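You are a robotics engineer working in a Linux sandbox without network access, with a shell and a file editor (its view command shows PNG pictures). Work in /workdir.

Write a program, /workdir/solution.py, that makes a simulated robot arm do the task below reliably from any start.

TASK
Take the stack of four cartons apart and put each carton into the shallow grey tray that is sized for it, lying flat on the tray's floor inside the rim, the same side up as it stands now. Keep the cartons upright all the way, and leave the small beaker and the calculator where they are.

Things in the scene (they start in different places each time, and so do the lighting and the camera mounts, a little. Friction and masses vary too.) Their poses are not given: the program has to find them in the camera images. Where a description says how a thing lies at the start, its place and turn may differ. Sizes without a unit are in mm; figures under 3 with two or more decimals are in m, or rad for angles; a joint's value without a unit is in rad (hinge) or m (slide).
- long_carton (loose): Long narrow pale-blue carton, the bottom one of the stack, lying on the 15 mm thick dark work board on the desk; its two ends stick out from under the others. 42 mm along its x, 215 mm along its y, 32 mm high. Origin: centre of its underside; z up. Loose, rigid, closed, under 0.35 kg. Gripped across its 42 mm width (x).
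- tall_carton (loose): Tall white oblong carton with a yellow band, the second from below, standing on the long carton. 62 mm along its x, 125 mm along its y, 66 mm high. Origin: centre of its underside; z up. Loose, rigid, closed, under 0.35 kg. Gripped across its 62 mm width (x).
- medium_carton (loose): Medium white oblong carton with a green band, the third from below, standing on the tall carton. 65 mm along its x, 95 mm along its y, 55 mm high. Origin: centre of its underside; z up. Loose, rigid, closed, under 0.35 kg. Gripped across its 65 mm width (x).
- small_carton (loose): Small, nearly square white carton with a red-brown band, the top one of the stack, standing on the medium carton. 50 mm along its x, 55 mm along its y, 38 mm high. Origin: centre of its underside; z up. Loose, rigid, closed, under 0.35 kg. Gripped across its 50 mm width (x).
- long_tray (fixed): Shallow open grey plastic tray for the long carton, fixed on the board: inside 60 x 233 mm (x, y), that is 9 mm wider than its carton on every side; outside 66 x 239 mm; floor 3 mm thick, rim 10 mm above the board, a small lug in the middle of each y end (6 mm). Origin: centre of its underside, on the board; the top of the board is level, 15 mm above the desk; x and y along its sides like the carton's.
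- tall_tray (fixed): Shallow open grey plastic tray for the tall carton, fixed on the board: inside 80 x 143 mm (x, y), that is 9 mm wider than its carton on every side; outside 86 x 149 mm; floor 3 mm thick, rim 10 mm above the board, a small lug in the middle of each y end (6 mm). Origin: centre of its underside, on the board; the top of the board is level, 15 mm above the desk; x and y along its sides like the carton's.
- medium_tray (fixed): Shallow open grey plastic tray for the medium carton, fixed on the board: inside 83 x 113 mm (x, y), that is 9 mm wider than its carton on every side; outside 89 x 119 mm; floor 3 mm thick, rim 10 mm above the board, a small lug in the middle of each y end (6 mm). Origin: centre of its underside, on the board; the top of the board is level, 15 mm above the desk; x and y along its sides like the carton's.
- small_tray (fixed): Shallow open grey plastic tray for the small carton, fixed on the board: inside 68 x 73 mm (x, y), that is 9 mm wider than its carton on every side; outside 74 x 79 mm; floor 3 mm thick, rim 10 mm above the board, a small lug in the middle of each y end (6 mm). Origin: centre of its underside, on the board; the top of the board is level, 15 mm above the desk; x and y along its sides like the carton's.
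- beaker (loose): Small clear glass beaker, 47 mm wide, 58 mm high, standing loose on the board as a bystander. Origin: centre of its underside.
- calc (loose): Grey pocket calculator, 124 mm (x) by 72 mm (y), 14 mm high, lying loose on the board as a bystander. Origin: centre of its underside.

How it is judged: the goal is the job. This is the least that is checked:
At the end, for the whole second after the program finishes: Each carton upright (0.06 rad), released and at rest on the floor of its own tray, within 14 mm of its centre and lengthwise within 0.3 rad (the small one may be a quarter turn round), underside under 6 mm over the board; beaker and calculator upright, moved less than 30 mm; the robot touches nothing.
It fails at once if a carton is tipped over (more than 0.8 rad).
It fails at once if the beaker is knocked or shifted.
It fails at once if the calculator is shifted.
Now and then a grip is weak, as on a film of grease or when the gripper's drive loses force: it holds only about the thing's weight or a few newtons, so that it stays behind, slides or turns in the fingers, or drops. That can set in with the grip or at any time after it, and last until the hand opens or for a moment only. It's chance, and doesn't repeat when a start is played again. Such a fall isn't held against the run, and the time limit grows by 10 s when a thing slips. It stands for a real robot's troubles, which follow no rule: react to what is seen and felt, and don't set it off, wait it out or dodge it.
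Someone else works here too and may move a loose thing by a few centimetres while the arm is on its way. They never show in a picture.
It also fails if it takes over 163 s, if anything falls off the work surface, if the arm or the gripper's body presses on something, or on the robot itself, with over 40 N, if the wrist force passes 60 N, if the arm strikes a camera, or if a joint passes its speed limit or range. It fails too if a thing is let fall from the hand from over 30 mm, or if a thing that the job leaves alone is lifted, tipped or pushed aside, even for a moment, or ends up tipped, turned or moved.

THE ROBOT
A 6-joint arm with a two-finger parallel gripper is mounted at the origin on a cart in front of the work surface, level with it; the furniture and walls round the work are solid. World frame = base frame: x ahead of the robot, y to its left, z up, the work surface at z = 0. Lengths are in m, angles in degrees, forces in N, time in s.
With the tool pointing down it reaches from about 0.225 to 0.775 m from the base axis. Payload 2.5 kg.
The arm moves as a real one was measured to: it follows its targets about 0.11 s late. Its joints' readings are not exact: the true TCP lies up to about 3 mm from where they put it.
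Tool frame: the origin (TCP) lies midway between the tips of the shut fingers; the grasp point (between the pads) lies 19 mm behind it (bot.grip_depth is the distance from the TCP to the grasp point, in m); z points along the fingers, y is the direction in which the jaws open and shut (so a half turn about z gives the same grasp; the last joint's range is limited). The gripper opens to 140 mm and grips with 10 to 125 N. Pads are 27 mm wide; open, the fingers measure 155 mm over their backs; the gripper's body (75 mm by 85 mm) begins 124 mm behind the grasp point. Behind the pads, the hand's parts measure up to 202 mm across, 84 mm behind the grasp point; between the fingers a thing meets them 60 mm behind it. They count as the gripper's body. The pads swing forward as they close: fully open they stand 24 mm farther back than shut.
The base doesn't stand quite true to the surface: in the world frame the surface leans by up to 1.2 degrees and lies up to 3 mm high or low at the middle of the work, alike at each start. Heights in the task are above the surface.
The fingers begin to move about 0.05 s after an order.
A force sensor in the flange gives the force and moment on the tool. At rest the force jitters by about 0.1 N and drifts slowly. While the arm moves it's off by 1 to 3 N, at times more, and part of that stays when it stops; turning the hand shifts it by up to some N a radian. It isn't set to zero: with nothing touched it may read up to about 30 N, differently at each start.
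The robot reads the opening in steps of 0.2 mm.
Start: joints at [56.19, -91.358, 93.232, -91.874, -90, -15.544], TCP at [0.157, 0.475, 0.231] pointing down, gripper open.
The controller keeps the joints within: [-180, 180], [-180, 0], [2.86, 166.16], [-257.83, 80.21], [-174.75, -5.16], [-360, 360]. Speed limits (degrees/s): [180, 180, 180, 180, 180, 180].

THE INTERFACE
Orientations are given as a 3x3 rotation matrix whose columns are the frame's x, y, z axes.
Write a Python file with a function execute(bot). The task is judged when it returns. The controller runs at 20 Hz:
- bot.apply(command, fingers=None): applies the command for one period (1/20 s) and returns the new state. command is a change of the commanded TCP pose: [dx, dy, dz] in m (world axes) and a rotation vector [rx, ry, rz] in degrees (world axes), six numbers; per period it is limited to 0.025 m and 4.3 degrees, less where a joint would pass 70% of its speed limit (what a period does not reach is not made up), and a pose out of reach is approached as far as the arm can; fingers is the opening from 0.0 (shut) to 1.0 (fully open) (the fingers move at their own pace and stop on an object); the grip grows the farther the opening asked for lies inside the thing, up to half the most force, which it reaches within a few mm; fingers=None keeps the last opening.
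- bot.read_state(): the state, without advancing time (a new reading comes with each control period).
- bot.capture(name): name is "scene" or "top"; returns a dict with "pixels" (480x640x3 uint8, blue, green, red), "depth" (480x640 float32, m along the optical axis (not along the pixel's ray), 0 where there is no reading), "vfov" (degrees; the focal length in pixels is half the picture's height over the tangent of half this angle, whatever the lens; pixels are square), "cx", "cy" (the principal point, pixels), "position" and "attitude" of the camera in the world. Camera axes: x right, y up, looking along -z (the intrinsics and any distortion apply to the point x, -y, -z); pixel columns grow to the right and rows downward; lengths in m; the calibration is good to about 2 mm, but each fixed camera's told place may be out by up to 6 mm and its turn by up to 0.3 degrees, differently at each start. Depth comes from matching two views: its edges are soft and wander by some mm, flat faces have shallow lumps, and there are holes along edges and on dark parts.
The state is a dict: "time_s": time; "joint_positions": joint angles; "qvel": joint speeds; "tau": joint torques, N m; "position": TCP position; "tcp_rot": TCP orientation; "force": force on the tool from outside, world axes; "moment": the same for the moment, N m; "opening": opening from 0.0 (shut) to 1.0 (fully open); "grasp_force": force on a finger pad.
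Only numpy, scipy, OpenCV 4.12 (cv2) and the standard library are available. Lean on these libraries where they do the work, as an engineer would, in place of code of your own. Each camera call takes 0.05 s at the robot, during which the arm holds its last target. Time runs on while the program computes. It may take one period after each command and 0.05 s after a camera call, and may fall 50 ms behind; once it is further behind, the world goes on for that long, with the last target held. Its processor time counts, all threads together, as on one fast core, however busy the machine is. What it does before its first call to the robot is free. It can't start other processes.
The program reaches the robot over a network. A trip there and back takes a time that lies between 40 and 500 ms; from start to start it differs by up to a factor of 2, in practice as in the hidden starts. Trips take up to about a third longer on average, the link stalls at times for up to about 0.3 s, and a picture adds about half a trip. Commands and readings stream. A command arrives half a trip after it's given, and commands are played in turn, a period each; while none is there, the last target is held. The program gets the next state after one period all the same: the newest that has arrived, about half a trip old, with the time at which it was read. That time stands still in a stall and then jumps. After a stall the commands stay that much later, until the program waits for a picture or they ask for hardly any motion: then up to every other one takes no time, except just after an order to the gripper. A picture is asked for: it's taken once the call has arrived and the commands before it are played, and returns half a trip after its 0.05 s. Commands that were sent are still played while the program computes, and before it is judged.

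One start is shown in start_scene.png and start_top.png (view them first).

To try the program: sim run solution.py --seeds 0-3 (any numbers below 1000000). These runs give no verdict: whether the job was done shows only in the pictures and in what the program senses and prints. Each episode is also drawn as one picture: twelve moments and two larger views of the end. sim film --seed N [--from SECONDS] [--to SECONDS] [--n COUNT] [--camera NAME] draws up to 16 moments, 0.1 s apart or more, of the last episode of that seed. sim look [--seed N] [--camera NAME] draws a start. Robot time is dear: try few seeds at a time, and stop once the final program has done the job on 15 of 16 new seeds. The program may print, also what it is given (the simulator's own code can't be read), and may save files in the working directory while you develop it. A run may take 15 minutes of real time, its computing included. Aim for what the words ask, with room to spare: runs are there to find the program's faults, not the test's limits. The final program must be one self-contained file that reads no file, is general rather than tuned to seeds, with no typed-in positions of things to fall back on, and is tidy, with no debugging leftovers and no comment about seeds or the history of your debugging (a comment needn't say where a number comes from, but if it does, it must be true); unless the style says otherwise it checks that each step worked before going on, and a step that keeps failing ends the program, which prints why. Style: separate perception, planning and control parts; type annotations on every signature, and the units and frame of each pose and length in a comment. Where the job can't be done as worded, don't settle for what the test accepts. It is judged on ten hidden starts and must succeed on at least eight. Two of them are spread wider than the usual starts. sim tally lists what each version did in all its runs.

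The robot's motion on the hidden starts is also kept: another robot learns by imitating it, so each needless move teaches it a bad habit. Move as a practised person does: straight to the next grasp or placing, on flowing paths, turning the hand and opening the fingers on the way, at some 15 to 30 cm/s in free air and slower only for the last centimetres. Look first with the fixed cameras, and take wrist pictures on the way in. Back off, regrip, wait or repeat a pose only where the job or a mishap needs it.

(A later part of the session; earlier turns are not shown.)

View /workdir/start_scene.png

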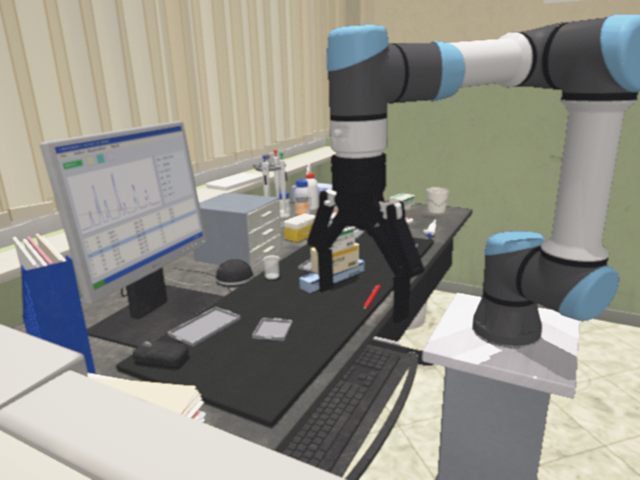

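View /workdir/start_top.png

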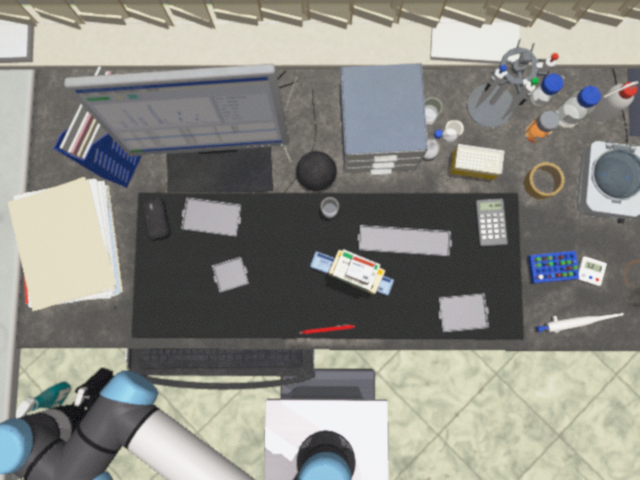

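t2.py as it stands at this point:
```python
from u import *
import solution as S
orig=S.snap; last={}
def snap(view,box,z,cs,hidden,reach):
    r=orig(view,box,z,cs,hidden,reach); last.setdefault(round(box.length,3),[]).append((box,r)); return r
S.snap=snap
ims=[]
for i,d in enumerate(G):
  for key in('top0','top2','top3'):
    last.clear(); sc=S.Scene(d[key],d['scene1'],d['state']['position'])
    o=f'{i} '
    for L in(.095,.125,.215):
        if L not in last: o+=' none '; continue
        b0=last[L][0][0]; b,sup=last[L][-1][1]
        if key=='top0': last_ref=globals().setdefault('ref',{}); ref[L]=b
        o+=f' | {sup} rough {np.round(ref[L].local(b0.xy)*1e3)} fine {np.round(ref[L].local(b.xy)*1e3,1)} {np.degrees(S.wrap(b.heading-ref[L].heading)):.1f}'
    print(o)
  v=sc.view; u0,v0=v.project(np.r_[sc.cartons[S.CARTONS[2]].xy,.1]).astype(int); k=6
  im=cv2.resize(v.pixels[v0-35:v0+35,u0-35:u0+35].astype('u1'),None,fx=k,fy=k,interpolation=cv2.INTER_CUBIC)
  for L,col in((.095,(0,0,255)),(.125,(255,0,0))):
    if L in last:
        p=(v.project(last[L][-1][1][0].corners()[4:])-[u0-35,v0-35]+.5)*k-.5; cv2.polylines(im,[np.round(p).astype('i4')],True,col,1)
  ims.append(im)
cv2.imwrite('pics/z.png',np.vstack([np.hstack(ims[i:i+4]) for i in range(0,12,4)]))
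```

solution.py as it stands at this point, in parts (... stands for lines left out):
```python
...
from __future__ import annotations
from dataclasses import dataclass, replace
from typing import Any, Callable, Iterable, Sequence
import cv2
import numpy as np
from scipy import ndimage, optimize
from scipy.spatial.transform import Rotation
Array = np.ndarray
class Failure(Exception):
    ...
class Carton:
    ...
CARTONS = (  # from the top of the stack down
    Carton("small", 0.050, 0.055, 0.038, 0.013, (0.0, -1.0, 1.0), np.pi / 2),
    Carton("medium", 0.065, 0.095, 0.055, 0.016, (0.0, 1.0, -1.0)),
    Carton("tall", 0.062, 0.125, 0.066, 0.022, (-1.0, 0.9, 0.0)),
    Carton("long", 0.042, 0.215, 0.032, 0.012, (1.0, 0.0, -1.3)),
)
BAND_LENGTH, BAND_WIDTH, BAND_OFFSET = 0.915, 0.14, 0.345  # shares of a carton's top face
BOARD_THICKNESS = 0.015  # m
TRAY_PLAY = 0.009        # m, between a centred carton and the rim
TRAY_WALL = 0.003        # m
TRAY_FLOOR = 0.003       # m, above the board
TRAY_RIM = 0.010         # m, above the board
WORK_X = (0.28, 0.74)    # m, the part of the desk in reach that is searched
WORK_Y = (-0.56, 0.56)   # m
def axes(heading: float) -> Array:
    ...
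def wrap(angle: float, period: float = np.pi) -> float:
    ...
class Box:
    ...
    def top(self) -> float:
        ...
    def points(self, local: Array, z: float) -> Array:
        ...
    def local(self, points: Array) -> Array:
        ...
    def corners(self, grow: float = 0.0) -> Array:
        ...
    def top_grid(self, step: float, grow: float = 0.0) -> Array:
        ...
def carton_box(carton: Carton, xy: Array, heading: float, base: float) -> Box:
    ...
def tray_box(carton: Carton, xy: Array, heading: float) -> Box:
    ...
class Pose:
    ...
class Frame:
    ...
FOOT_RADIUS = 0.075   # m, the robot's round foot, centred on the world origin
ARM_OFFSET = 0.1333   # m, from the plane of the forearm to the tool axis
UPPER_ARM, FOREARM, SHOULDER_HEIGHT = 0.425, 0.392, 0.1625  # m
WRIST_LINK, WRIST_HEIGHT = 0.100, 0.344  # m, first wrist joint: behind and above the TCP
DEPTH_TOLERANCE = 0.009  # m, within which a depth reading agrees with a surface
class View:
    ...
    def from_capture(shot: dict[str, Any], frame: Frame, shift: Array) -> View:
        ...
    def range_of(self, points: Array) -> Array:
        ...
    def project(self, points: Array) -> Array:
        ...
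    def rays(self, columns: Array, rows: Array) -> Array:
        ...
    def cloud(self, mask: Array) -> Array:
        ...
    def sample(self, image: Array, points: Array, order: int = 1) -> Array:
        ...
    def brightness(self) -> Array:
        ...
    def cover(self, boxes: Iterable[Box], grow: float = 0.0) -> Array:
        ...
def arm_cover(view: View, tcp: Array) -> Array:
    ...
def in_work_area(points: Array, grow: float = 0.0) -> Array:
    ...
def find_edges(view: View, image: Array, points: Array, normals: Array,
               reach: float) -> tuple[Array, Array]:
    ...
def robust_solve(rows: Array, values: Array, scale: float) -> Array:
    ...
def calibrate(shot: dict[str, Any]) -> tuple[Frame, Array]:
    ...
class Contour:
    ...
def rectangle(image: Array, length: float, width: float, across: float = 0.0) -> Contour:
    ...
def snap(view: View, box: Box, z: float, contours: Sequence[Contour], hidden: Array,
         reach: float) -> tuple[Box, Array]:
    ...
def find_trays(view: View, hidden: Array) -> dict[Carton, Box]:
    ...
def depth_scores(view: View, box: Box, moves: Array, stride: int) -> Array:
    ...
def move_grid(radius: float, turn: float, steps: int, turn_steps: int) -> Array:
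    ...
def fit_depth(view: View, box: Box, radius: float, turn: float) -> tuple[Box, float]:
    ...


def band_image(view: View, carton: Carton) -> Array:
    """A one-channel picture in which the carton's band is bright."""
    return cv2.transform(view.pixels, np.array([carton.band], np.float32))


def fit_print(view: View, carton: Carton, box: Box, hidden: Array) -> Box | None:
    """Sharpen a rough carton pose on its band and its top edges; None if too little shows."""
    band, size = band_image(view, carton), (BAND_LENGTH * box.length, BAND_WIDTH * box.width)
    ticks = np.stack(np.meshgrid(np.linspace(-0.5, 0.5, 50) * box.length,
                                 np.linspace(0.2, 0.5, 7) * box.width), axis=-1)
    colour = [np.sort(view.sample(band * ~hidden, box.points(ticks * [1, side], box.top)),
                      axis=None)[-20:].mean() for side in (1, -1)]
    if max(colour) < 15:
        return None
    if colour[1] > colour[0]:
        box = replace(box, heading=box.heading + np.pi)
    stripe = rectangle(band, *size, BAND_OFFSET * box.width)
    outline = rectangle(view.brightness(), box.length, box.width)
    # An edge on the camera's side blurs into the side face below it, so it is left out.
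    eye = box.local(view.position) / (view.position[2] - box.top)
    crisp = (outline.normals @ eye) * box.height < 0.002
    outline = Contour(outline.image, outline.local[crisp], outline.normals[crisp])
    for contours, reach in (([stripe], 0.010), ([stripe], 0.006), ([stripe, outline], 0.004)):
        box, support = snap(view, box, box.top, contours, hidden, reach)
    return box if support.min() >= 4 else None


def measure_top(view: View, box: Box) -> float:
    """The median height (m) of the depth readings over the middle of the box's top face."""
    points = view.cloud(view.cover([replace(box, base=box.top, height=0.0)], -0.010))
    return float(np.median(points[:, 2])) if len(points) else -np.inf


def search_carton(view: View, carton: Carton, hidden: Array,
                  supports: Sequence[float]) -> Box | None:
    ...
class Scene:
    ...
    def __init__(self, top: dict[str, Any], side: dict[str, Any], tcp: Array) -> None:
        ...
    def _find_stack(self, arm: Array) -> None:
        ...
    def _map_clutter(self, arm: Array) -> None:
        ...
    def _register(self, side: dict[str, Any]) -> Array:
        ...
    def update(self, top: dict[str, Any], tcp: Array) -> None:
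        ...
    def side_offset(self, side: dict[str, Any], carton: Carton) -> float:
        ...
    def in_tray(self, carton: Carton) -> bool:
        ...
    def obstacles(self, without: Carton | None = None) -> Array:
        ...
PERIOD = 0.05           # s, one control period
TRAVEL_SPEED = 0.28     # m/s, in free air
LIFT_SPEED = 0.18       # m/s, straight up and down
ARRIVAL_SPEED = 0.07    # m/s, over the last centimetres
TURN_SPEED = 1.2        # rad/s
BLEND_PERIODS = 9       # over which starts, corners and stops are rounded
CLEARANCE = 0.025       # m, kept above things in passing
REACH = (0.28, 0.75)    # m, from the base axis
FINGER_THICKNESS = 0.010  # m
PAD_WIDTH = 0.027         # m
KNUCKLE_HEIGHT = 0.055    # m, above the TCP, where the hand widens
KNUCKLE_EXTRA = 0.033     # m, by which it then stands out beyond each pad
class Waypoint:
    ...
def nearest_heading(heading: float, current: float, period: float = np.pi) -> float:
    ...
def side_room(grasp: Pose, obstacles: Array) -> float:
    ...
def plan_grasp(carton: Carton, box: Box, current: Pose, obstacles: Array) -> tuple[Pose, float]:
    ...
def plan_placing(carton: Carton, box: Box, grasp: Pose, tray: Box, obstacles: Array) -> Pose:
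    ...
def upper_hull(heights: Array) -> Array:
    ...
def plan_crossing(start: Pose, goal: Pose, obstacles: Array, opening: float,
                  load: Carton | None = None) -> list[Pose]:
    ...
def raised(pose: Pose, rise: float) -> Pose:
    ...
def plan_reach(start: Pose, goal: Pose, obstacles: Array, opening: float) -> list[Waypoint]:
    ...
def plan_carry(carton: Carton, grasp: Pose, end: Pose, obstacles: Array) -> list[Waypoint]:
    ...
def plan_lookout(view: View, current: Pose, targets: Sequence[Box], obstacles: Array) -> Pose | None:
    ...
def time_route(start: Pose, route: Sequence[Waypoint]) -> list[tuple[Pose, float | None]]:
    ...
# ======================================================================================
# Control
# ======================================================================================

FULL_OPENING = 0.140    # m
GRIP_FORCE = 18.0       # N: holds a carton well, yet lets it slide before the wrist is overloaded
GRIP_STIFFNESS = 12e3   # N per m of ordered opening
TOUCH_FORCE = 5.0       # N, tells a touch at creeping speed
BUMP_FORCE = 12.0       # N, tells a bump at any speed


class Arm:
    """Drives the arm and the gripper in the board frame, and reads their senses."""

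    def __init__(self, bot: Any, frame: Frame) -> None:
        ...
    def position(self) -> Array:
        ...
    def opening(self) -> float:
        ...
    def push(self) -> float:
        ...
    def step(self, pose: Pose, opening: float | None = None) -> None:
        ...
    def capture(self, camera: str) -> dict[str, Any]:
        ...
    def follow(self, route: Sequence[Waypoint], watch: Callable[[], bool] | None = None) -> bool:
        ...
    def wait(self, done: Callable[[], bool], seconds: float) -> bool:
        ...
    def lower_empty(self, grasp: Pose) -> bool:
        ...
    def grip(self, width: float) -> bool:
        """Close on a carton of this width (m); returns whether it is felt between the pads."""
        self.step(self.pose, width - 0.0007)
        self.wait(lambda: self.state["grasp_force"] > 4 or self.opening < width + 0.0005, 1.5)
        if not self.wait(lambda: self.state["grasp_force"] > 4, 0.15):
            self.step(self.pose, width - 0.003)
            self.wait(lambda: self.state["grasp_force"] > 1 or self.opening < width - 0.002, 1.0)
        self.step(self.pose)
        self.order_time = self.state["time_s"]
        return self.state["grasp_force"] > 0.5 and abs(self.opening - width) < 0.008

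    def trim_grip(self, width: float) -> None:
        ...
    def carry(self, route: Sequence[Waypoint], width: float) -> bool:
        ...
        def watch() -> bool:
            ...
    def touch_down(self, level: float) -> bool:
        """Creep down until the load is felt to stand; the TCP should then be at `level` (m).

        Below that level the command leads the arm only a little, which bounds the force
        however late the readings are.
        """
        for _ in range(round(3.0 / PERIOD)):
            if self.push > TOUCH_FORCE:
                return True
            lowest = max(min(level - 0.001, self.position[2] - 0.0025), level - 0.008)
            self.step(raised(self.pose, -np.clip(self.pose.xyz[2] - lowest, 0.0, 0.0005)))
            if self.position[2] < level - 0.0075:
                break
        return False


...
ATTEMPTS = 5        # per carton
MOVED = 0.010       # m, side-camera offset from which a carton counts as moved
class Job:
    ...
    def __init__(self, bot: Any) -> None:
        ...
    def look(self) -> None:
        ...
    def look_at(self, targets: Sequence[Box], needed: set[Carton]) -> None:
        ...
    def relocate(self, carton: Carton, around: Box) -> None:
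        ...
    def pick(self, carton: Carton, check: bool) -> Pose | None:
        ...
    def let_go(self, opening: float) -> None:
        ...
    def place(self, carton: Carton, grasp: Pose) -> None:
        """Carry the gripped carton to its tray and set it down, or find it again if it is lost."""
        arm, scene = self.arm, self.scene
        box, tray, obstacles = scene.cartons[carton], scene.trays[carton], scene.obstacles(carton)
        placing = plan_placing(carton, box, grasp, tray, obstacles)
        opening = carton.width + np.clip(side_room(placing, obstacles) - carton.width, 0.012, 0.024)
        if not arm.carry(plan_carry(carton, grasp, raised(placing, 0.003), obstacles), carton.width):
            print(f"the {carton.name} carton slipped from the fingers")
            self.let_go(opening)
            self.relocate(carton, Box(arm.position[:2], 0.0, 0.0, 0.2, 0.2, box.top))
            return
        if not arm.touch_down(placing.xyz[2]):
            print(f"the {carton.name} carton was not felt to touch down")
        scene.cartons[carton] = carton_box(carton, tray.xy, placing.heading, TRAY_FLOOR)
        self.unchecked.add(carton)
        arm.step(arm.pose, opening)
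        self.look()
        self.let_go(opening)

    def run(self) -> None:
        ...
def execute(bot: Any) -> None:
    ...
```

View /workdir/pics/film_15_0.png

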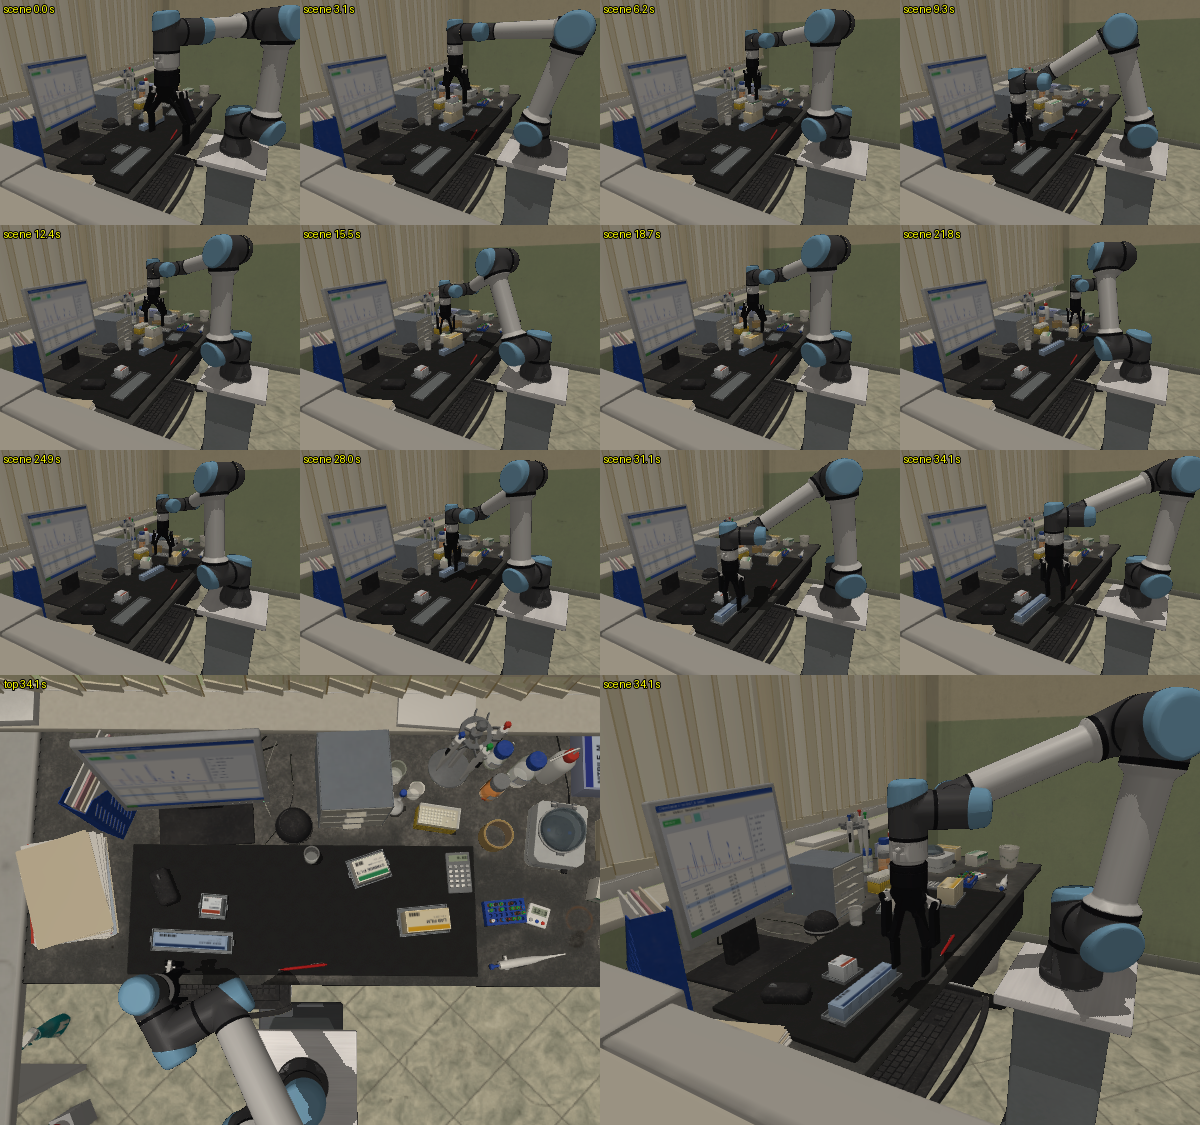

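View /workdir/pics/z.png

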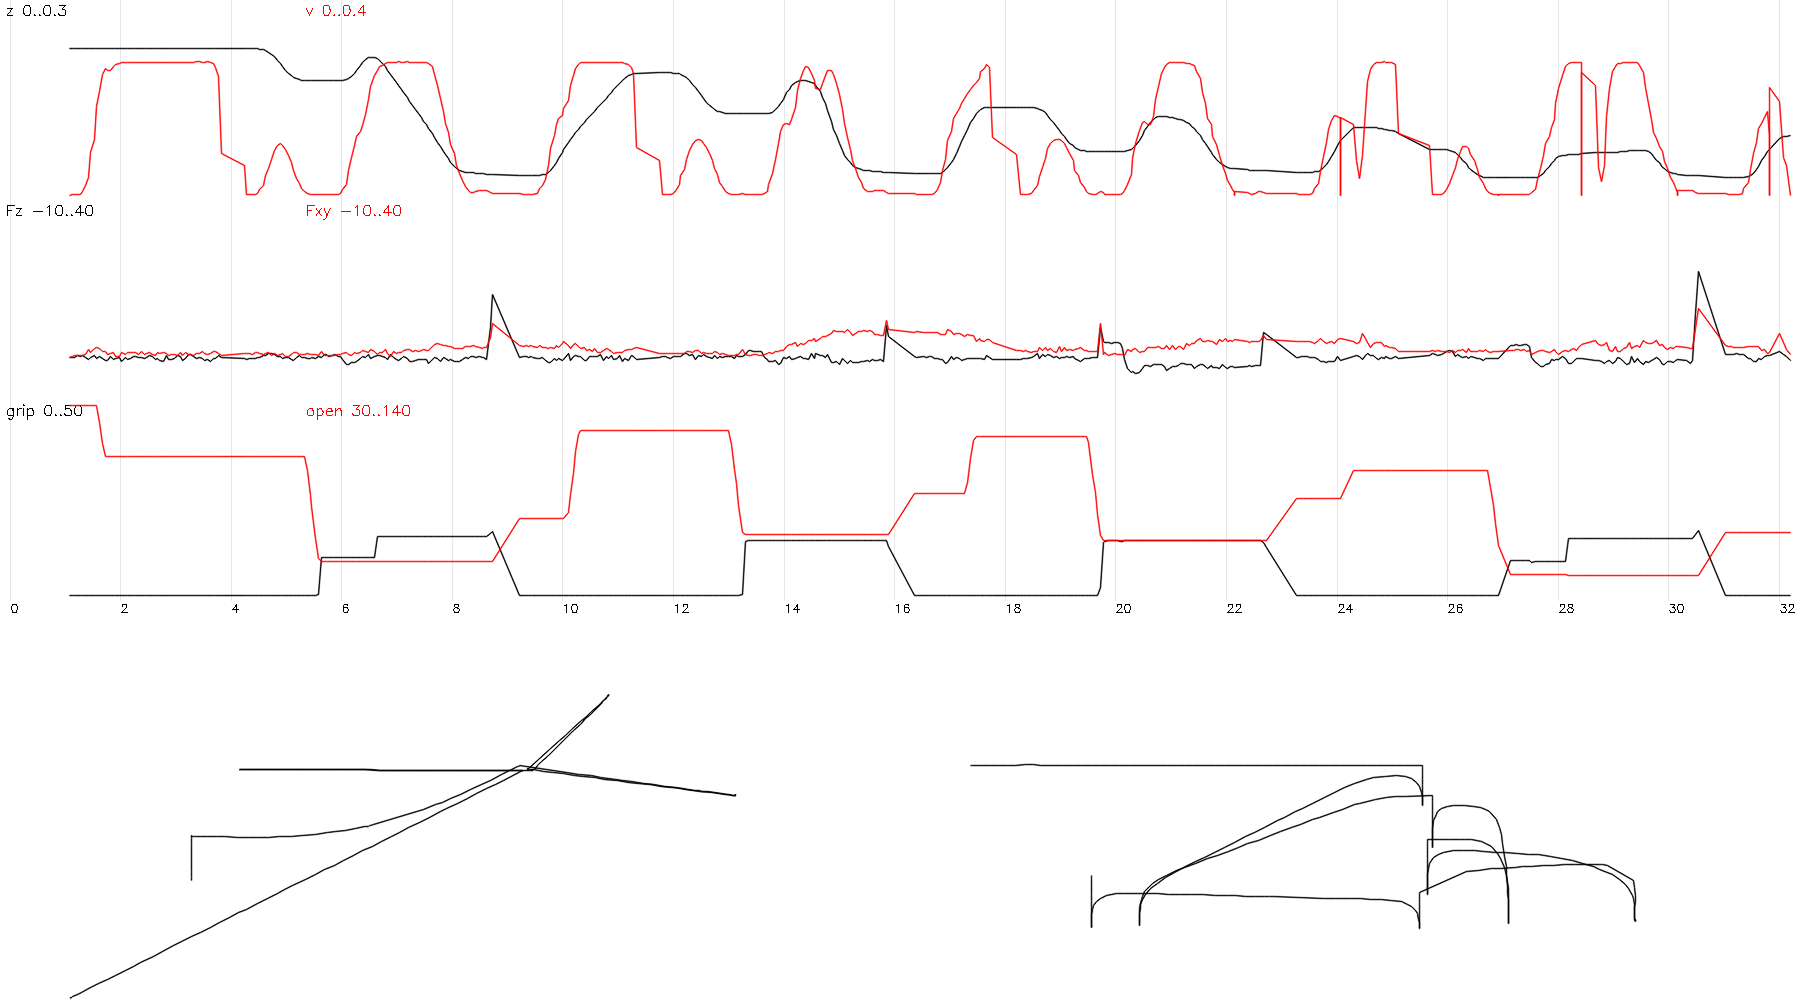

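```bash
cd /workdir; python3 - <<'E'
s=open('solution.py').read()
a=s.index("def fit_print("); b=s.index("def measure_top")
s=s[:a]+'''def edge_scores(view: View, box: Box, contour: Contour, hidden: Array, moves: Array) -> Array:
    """How many contour samples on the box's top lie on an edge after each move (m, m, rad)."""
    turned = np.array([axes(box.heading + turn) for turn in moves[:, 2]])
    xy = box.xy + moves[:, None, :2] + contour.local @ turned
    outward = 0.002 * contour.normals @ turned  # m
    inner, outer = (np.dstack([xy + side * outward, np.full(xy.shape[:2], box.top)])
                    for side in (-1, 1))
    image = np.where(hidden, np.nan, contour.image)
    fall = np.nan_to_num(view.sample(image, inner) - view.sample(image, outer))
    return np.tanh(fall / 80).sum(axis=1)


def fit_print(view: View, carton: Carton, box: Box, hidden: Array) -> Box | None:
    """Sharpen a rough carton pose on its band and its top edges; None if too little shows."""
    band, size = band_image(view, carton), (BAND_LENGTH * box.length, BAND_WIDTH * box.width)
    ticks = np.stack(np.meshgrid(np.linspace(-0.5, 0.5, 50) * box.length,
                                 np.linspace(0.2, 0.5, 7) * box.width), axis=-1)
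    colour = [np.sort(view.sample(band * ~hidden, box.points(ticks * [1, side], box.top)),
                      axis=None)[-20:].mean() for side in (1, -1)]
    if max(colour) < 15:
        return None
    if colour[1] > colour[0]:
        box = replace(box, heading=box.heading + np.pi)
    stripe = rectangle(band, *size, BAND_OFFSET * box.width)
    outline = rectangle(view.brightness(), box.length, box.width)
    moves = move_grid(0.008, min(0.016 / box.length, 0.16), 3, 3)
    move = moves[np.argmax(edge_scores(view, box, stripe, hidden, moves)
                           + 0.4 * edge_scores(view, box, outline, hidden, moves))]
    box = replace(box, xy=box.xy + move[:2], heading=box.heading + move[2])
    # An edge on the camera's side blurs into the side face below it, so it is left out.
    eye = box.local(view.position) / (view.position[2] - box.top)
    crisp = (outline.normals @ eye) * box.height < 0.002
    outline = Contour(outline.image, outline.local[crisp], outline.normals[crisp])
    for _ in range(2):
        box, support = snap(view, box, box.top, [stripe, outline], hidden, 0.004)
    return box if support.min() >= 4 else None


'''+s[b:]
s=s.replace("lowest = max(min(level - 0.001, self.position[2] - 0.0025), level - 0.008)","lowest = max(min(level, self.position[2] - 0.0014), level - 0.008)")
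s=s.replace('''            if self.push > TOUCH_FORCE:
                return True
''','''            if self.push > TOUCH_FORCE:
                return True
''').replace("TOUCH_FORCE = 5.0 ","TOUCH_FORCE = 4.0 ").replace("raised(placing, 0.003)","raised(placing, 0.002)")
s=s.replace("self.step(self.pose, width - 0.0007)","self.step(self.pose, width - 0.001)")
open('solution.py','w').write(s)
E
OMP_NUM_THREADS=1 python3 t2.py | cut -c1-120
```

```text
0  | [23. 29.] rough [1. 0.] fine [0. 0.] 0.0 | [ 1. 13.] rough [-3.  2.] fine [0. 0.] 0.0 | [20. 35.] rough [0. 1.] fin
0  | [23. 29.] rough [ 1. -1.] fine [0.2 0.2] 0.0 | [5. 8.] rough [-5.  2.] fine [-6.3 -0.2] 0.1 | [20. 38.] rough [1. 2
0  | [23. 29.] rough [ 0. -2.] fine [0.1 0.1] -0.0 | [ 1. 13.] rough [-3.  2.] fine [0.6 0.1] -0.1 | [24. 36.] rough [1.
1  | [12. 31.] rough [ 1. -0.] fine [0. 0.] 0.0 | [23.  5.] rough [0. 1.] fine [0. 0.] 0.0 | [19. 29.] rough [-1. -2.] f
1  | [12. 24.] rough [ 1. -0.] fine [ 0.2 -0. ] 0.0 | [22.  7.] rough [-1.  3.] fine [-0.1  1.9] -1.6 | [18. 29.] rough 
1  | [12. 31.] rough [1. 0.] fine [0.3 0.1] 0.2 | [21.  7.] rough [-1.  1.] fine [-0.3  1.8] -1.3 | [20. 33.] rough [ 1.
2  | [24. 20.] rough [ 1. -0.] fine [0. 0.] 0.0 | [20.  6.] rough [ 1. -1.] fine [0. 0.] 0.0 | [25. 38.] rough [-1. -0.]
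2  | [24. 19.] rough [-2. -2.] fine [ 0.  -0.2] 0.0 | [22.  6.] rough [-0. -0.] fine [-0.   0.1] -0.2 | [26. 38.] rough 
2  | [24. 20.] rough [-1. -2.] fine [0.1 0.1] -0.1 | [20.  7.] rough [ 1. -1.] fine [0.1 0.1] -0.0 | [26. 38.] rough [-0
3  | [11. 32.] rough [ 1. -0.] fine [0. 0.] 0.0 | [17.  4.] rough [1. 2.] fine [0. 0.] 0.0 | [13. 39.] rough [ 1. -1.] f
3  | [11. 32.] rough [-2.  1.] fine [-0.4  0. ] 0.1 | [17.  6.] rough [0. 2.] fine [-0.3  0.1] -0.2 | [13. 40.] rough [3
3  | [11. 31.] rough [1. 0.] fine [-0.3  0.1] 0.1 | [17.  5.] rough [-0.  2.] fine [-0.2  0.1] -0.2 | [ 9. 41.] rough [3
4  | [12. 31.] rough [ 0. -1.] fine [0. 0.] 0.0 | [20.  6.] rough [-0. -3.] fine [0. 0.] 0.0 | [16. 33.] rough [-1. -1.]
4  | [12. 31.] rough [ 1. -0.] fine [0.3 0.3] -0.1 | [19.  7.] rough [ 1. -2.] fine [0.4 0.1] 0.2 | [13. 31.] rough [-1.
4  | [12. 31.] rough [ 1. -1.] fine [0.1 0. ] 0.1 | [20.  6.] rough [1. 1.] fine [-0.   0.3] 0.1 | [15. 28.] rough [-1. 
5  | [12. 24.] rough [-0. -0.] fine [0. 0.] 0.0 | [8. 7.] rough [-0. -0.] fine [0. 0.] 0.0 | [13. 34.] rough [ 0. -0.] f
5  | [12. 23.] rough [-0. -1.] fine [-0.  -0.1] -0.0 | [8. 7.] rough [-0. -2.] fine [ 0.9 -1.6] 1.9 | [13. 31.] rough [ 
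5  | [ 6. 24.] rough [-1. -1.] fine [ 0. -0.] 0.1 | [8. 7.] rough [-0. -2.] fine [ 0.6 -1.1] 1.2 | [13. 31.] rough [ 1. 
6  | [23. 33.] rough [-1. -1.] fine [0. 0.] 0.0 | [27.  9.] rough [-1. -0.] fine [0. 0.] 0.0 | [18. 27.] rough [-1. -2.]
6  | [24. 35.] rough [0. 0.] fine [-0.2 -0.2] -0.1 | [26.  8.] rough [-1.  2.] fine [ 0.  -0.2] 0.3 | [16. 26.] rough [ 
6  | [22. 34.] rough [-0. -2.] fine [0.  0.1] 0.0 | [27.  9.] rough [-1. -1.] fine [ 0.2 -0. ] 0.0 | [16. 28.] rough [ 0
7  | [10. 34.] rough [-0.  2.] fine [0. 0.] 0.0 | [17.  6.] rough [-1.  3.] fine [0. 0.] 0.0 | [13. 38.] rough [1. 1.] f
7  | [10. 34.] rough [2. 3.] fine [ 0.1 -0.1] -0.1 | [18.  6.] rough [-0.  1.] fine [0.1 0. ] 0.2 | [13. 38.] rough [1. 
7  | [10. 35.] rough [-1.  2.] fine [-0.  -0.1] -0.2 | [18.  6.] rough [0. 1.] fine [-0.1 -0.2] 0.0 | [13. 38.] rough [0
8  | [12. 35.] rough [-1. -0.] fine [0. 0.] 0.0 | [21.  7.] rough [ 0. -1.] fine [0. 0.] 0.0 | [13. 52.] rough [ 1. -0.]
8  | [12. 41.] rough [1. 2.] fine [ 0.2 -0.2] -0.0 | [21.  7.] rough [1. 5.] fine [ 0.  -0.1] -0.1 | [13. 43.] rough [ 0
8  | [11. 29.] rough [2. 1.] fine [-0.1  0.1] 0.1 | [21.  7.] rough [-0.  2.] fine [-0.2 -0.2] 0.0 | [13. 50.] rough [ 1
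9  | [13. 30.] rough [-1.  0.] fine [0. 0.] 0.0 | [23.  7.] rough [-1.  1.] fine [0. 0.] 0.0 | [21. 26.] rough [ 0. -2.]
9  | [13. 31.] rough [-1. -0.] fine [0.  0.2] -0.1 | [23.  7.] rough [-0. -0.] fine [0.  0.3] -0.0 | [20. 28.] rough [-0
9  | [13. 31.] rough [-1.  0.] fine [-0.1 -0.1] -0.2 | [23.  7.] rough [-0. -0.] fine [-0.1 -0.1] 0.0 | [20. 27.] rough 
10  | [28. 17.] rough [-0. -1.] fine [0. 0.] 0.0 | [29.  8.] rough [0. 0.] fine [0. 0.] 0.0 | [23. 30.] rough [ 1. -1.] 
10  | [28. 17.] rough [ 0. -2.] fine [ 0.2 -0.3] 0.2 | [29.  8.] rough [ 1. -1.] fine [0.1 0.1] -0.1 | [21. 31.] rough [
10  | [29. 17.] rough [-0. -1.] fine [ 0.2 -0.3] -0.0 | [27.  8.] rough [-0.  1.] fine [ 0.  -0.1] -0.1 | [21. 30.] roug
11  | [19. 31.] rough [ 0. -1.] fine [0. 0.] 0.0 | [18.  5.] rough [ 1. -3.] fine [0. 0.] 0.0 | [13. 47.] rough [-1.  1.
11  | [18. 37.] rough [ 1. -1.] fine [-0.  -0.4] 0.4 | [18.  5.] rough [-0. -2.] fine [0.1 0.3] 0.1 | [15. 47.] rough [-
11  | [19. 30.] rough [-0. -0.] fine [-0.1  0. ] 0.1 | [18.  6.] rough [-1. -2.] fine [-0.1  0.2] 0.2 | [14. 48.] rough
```

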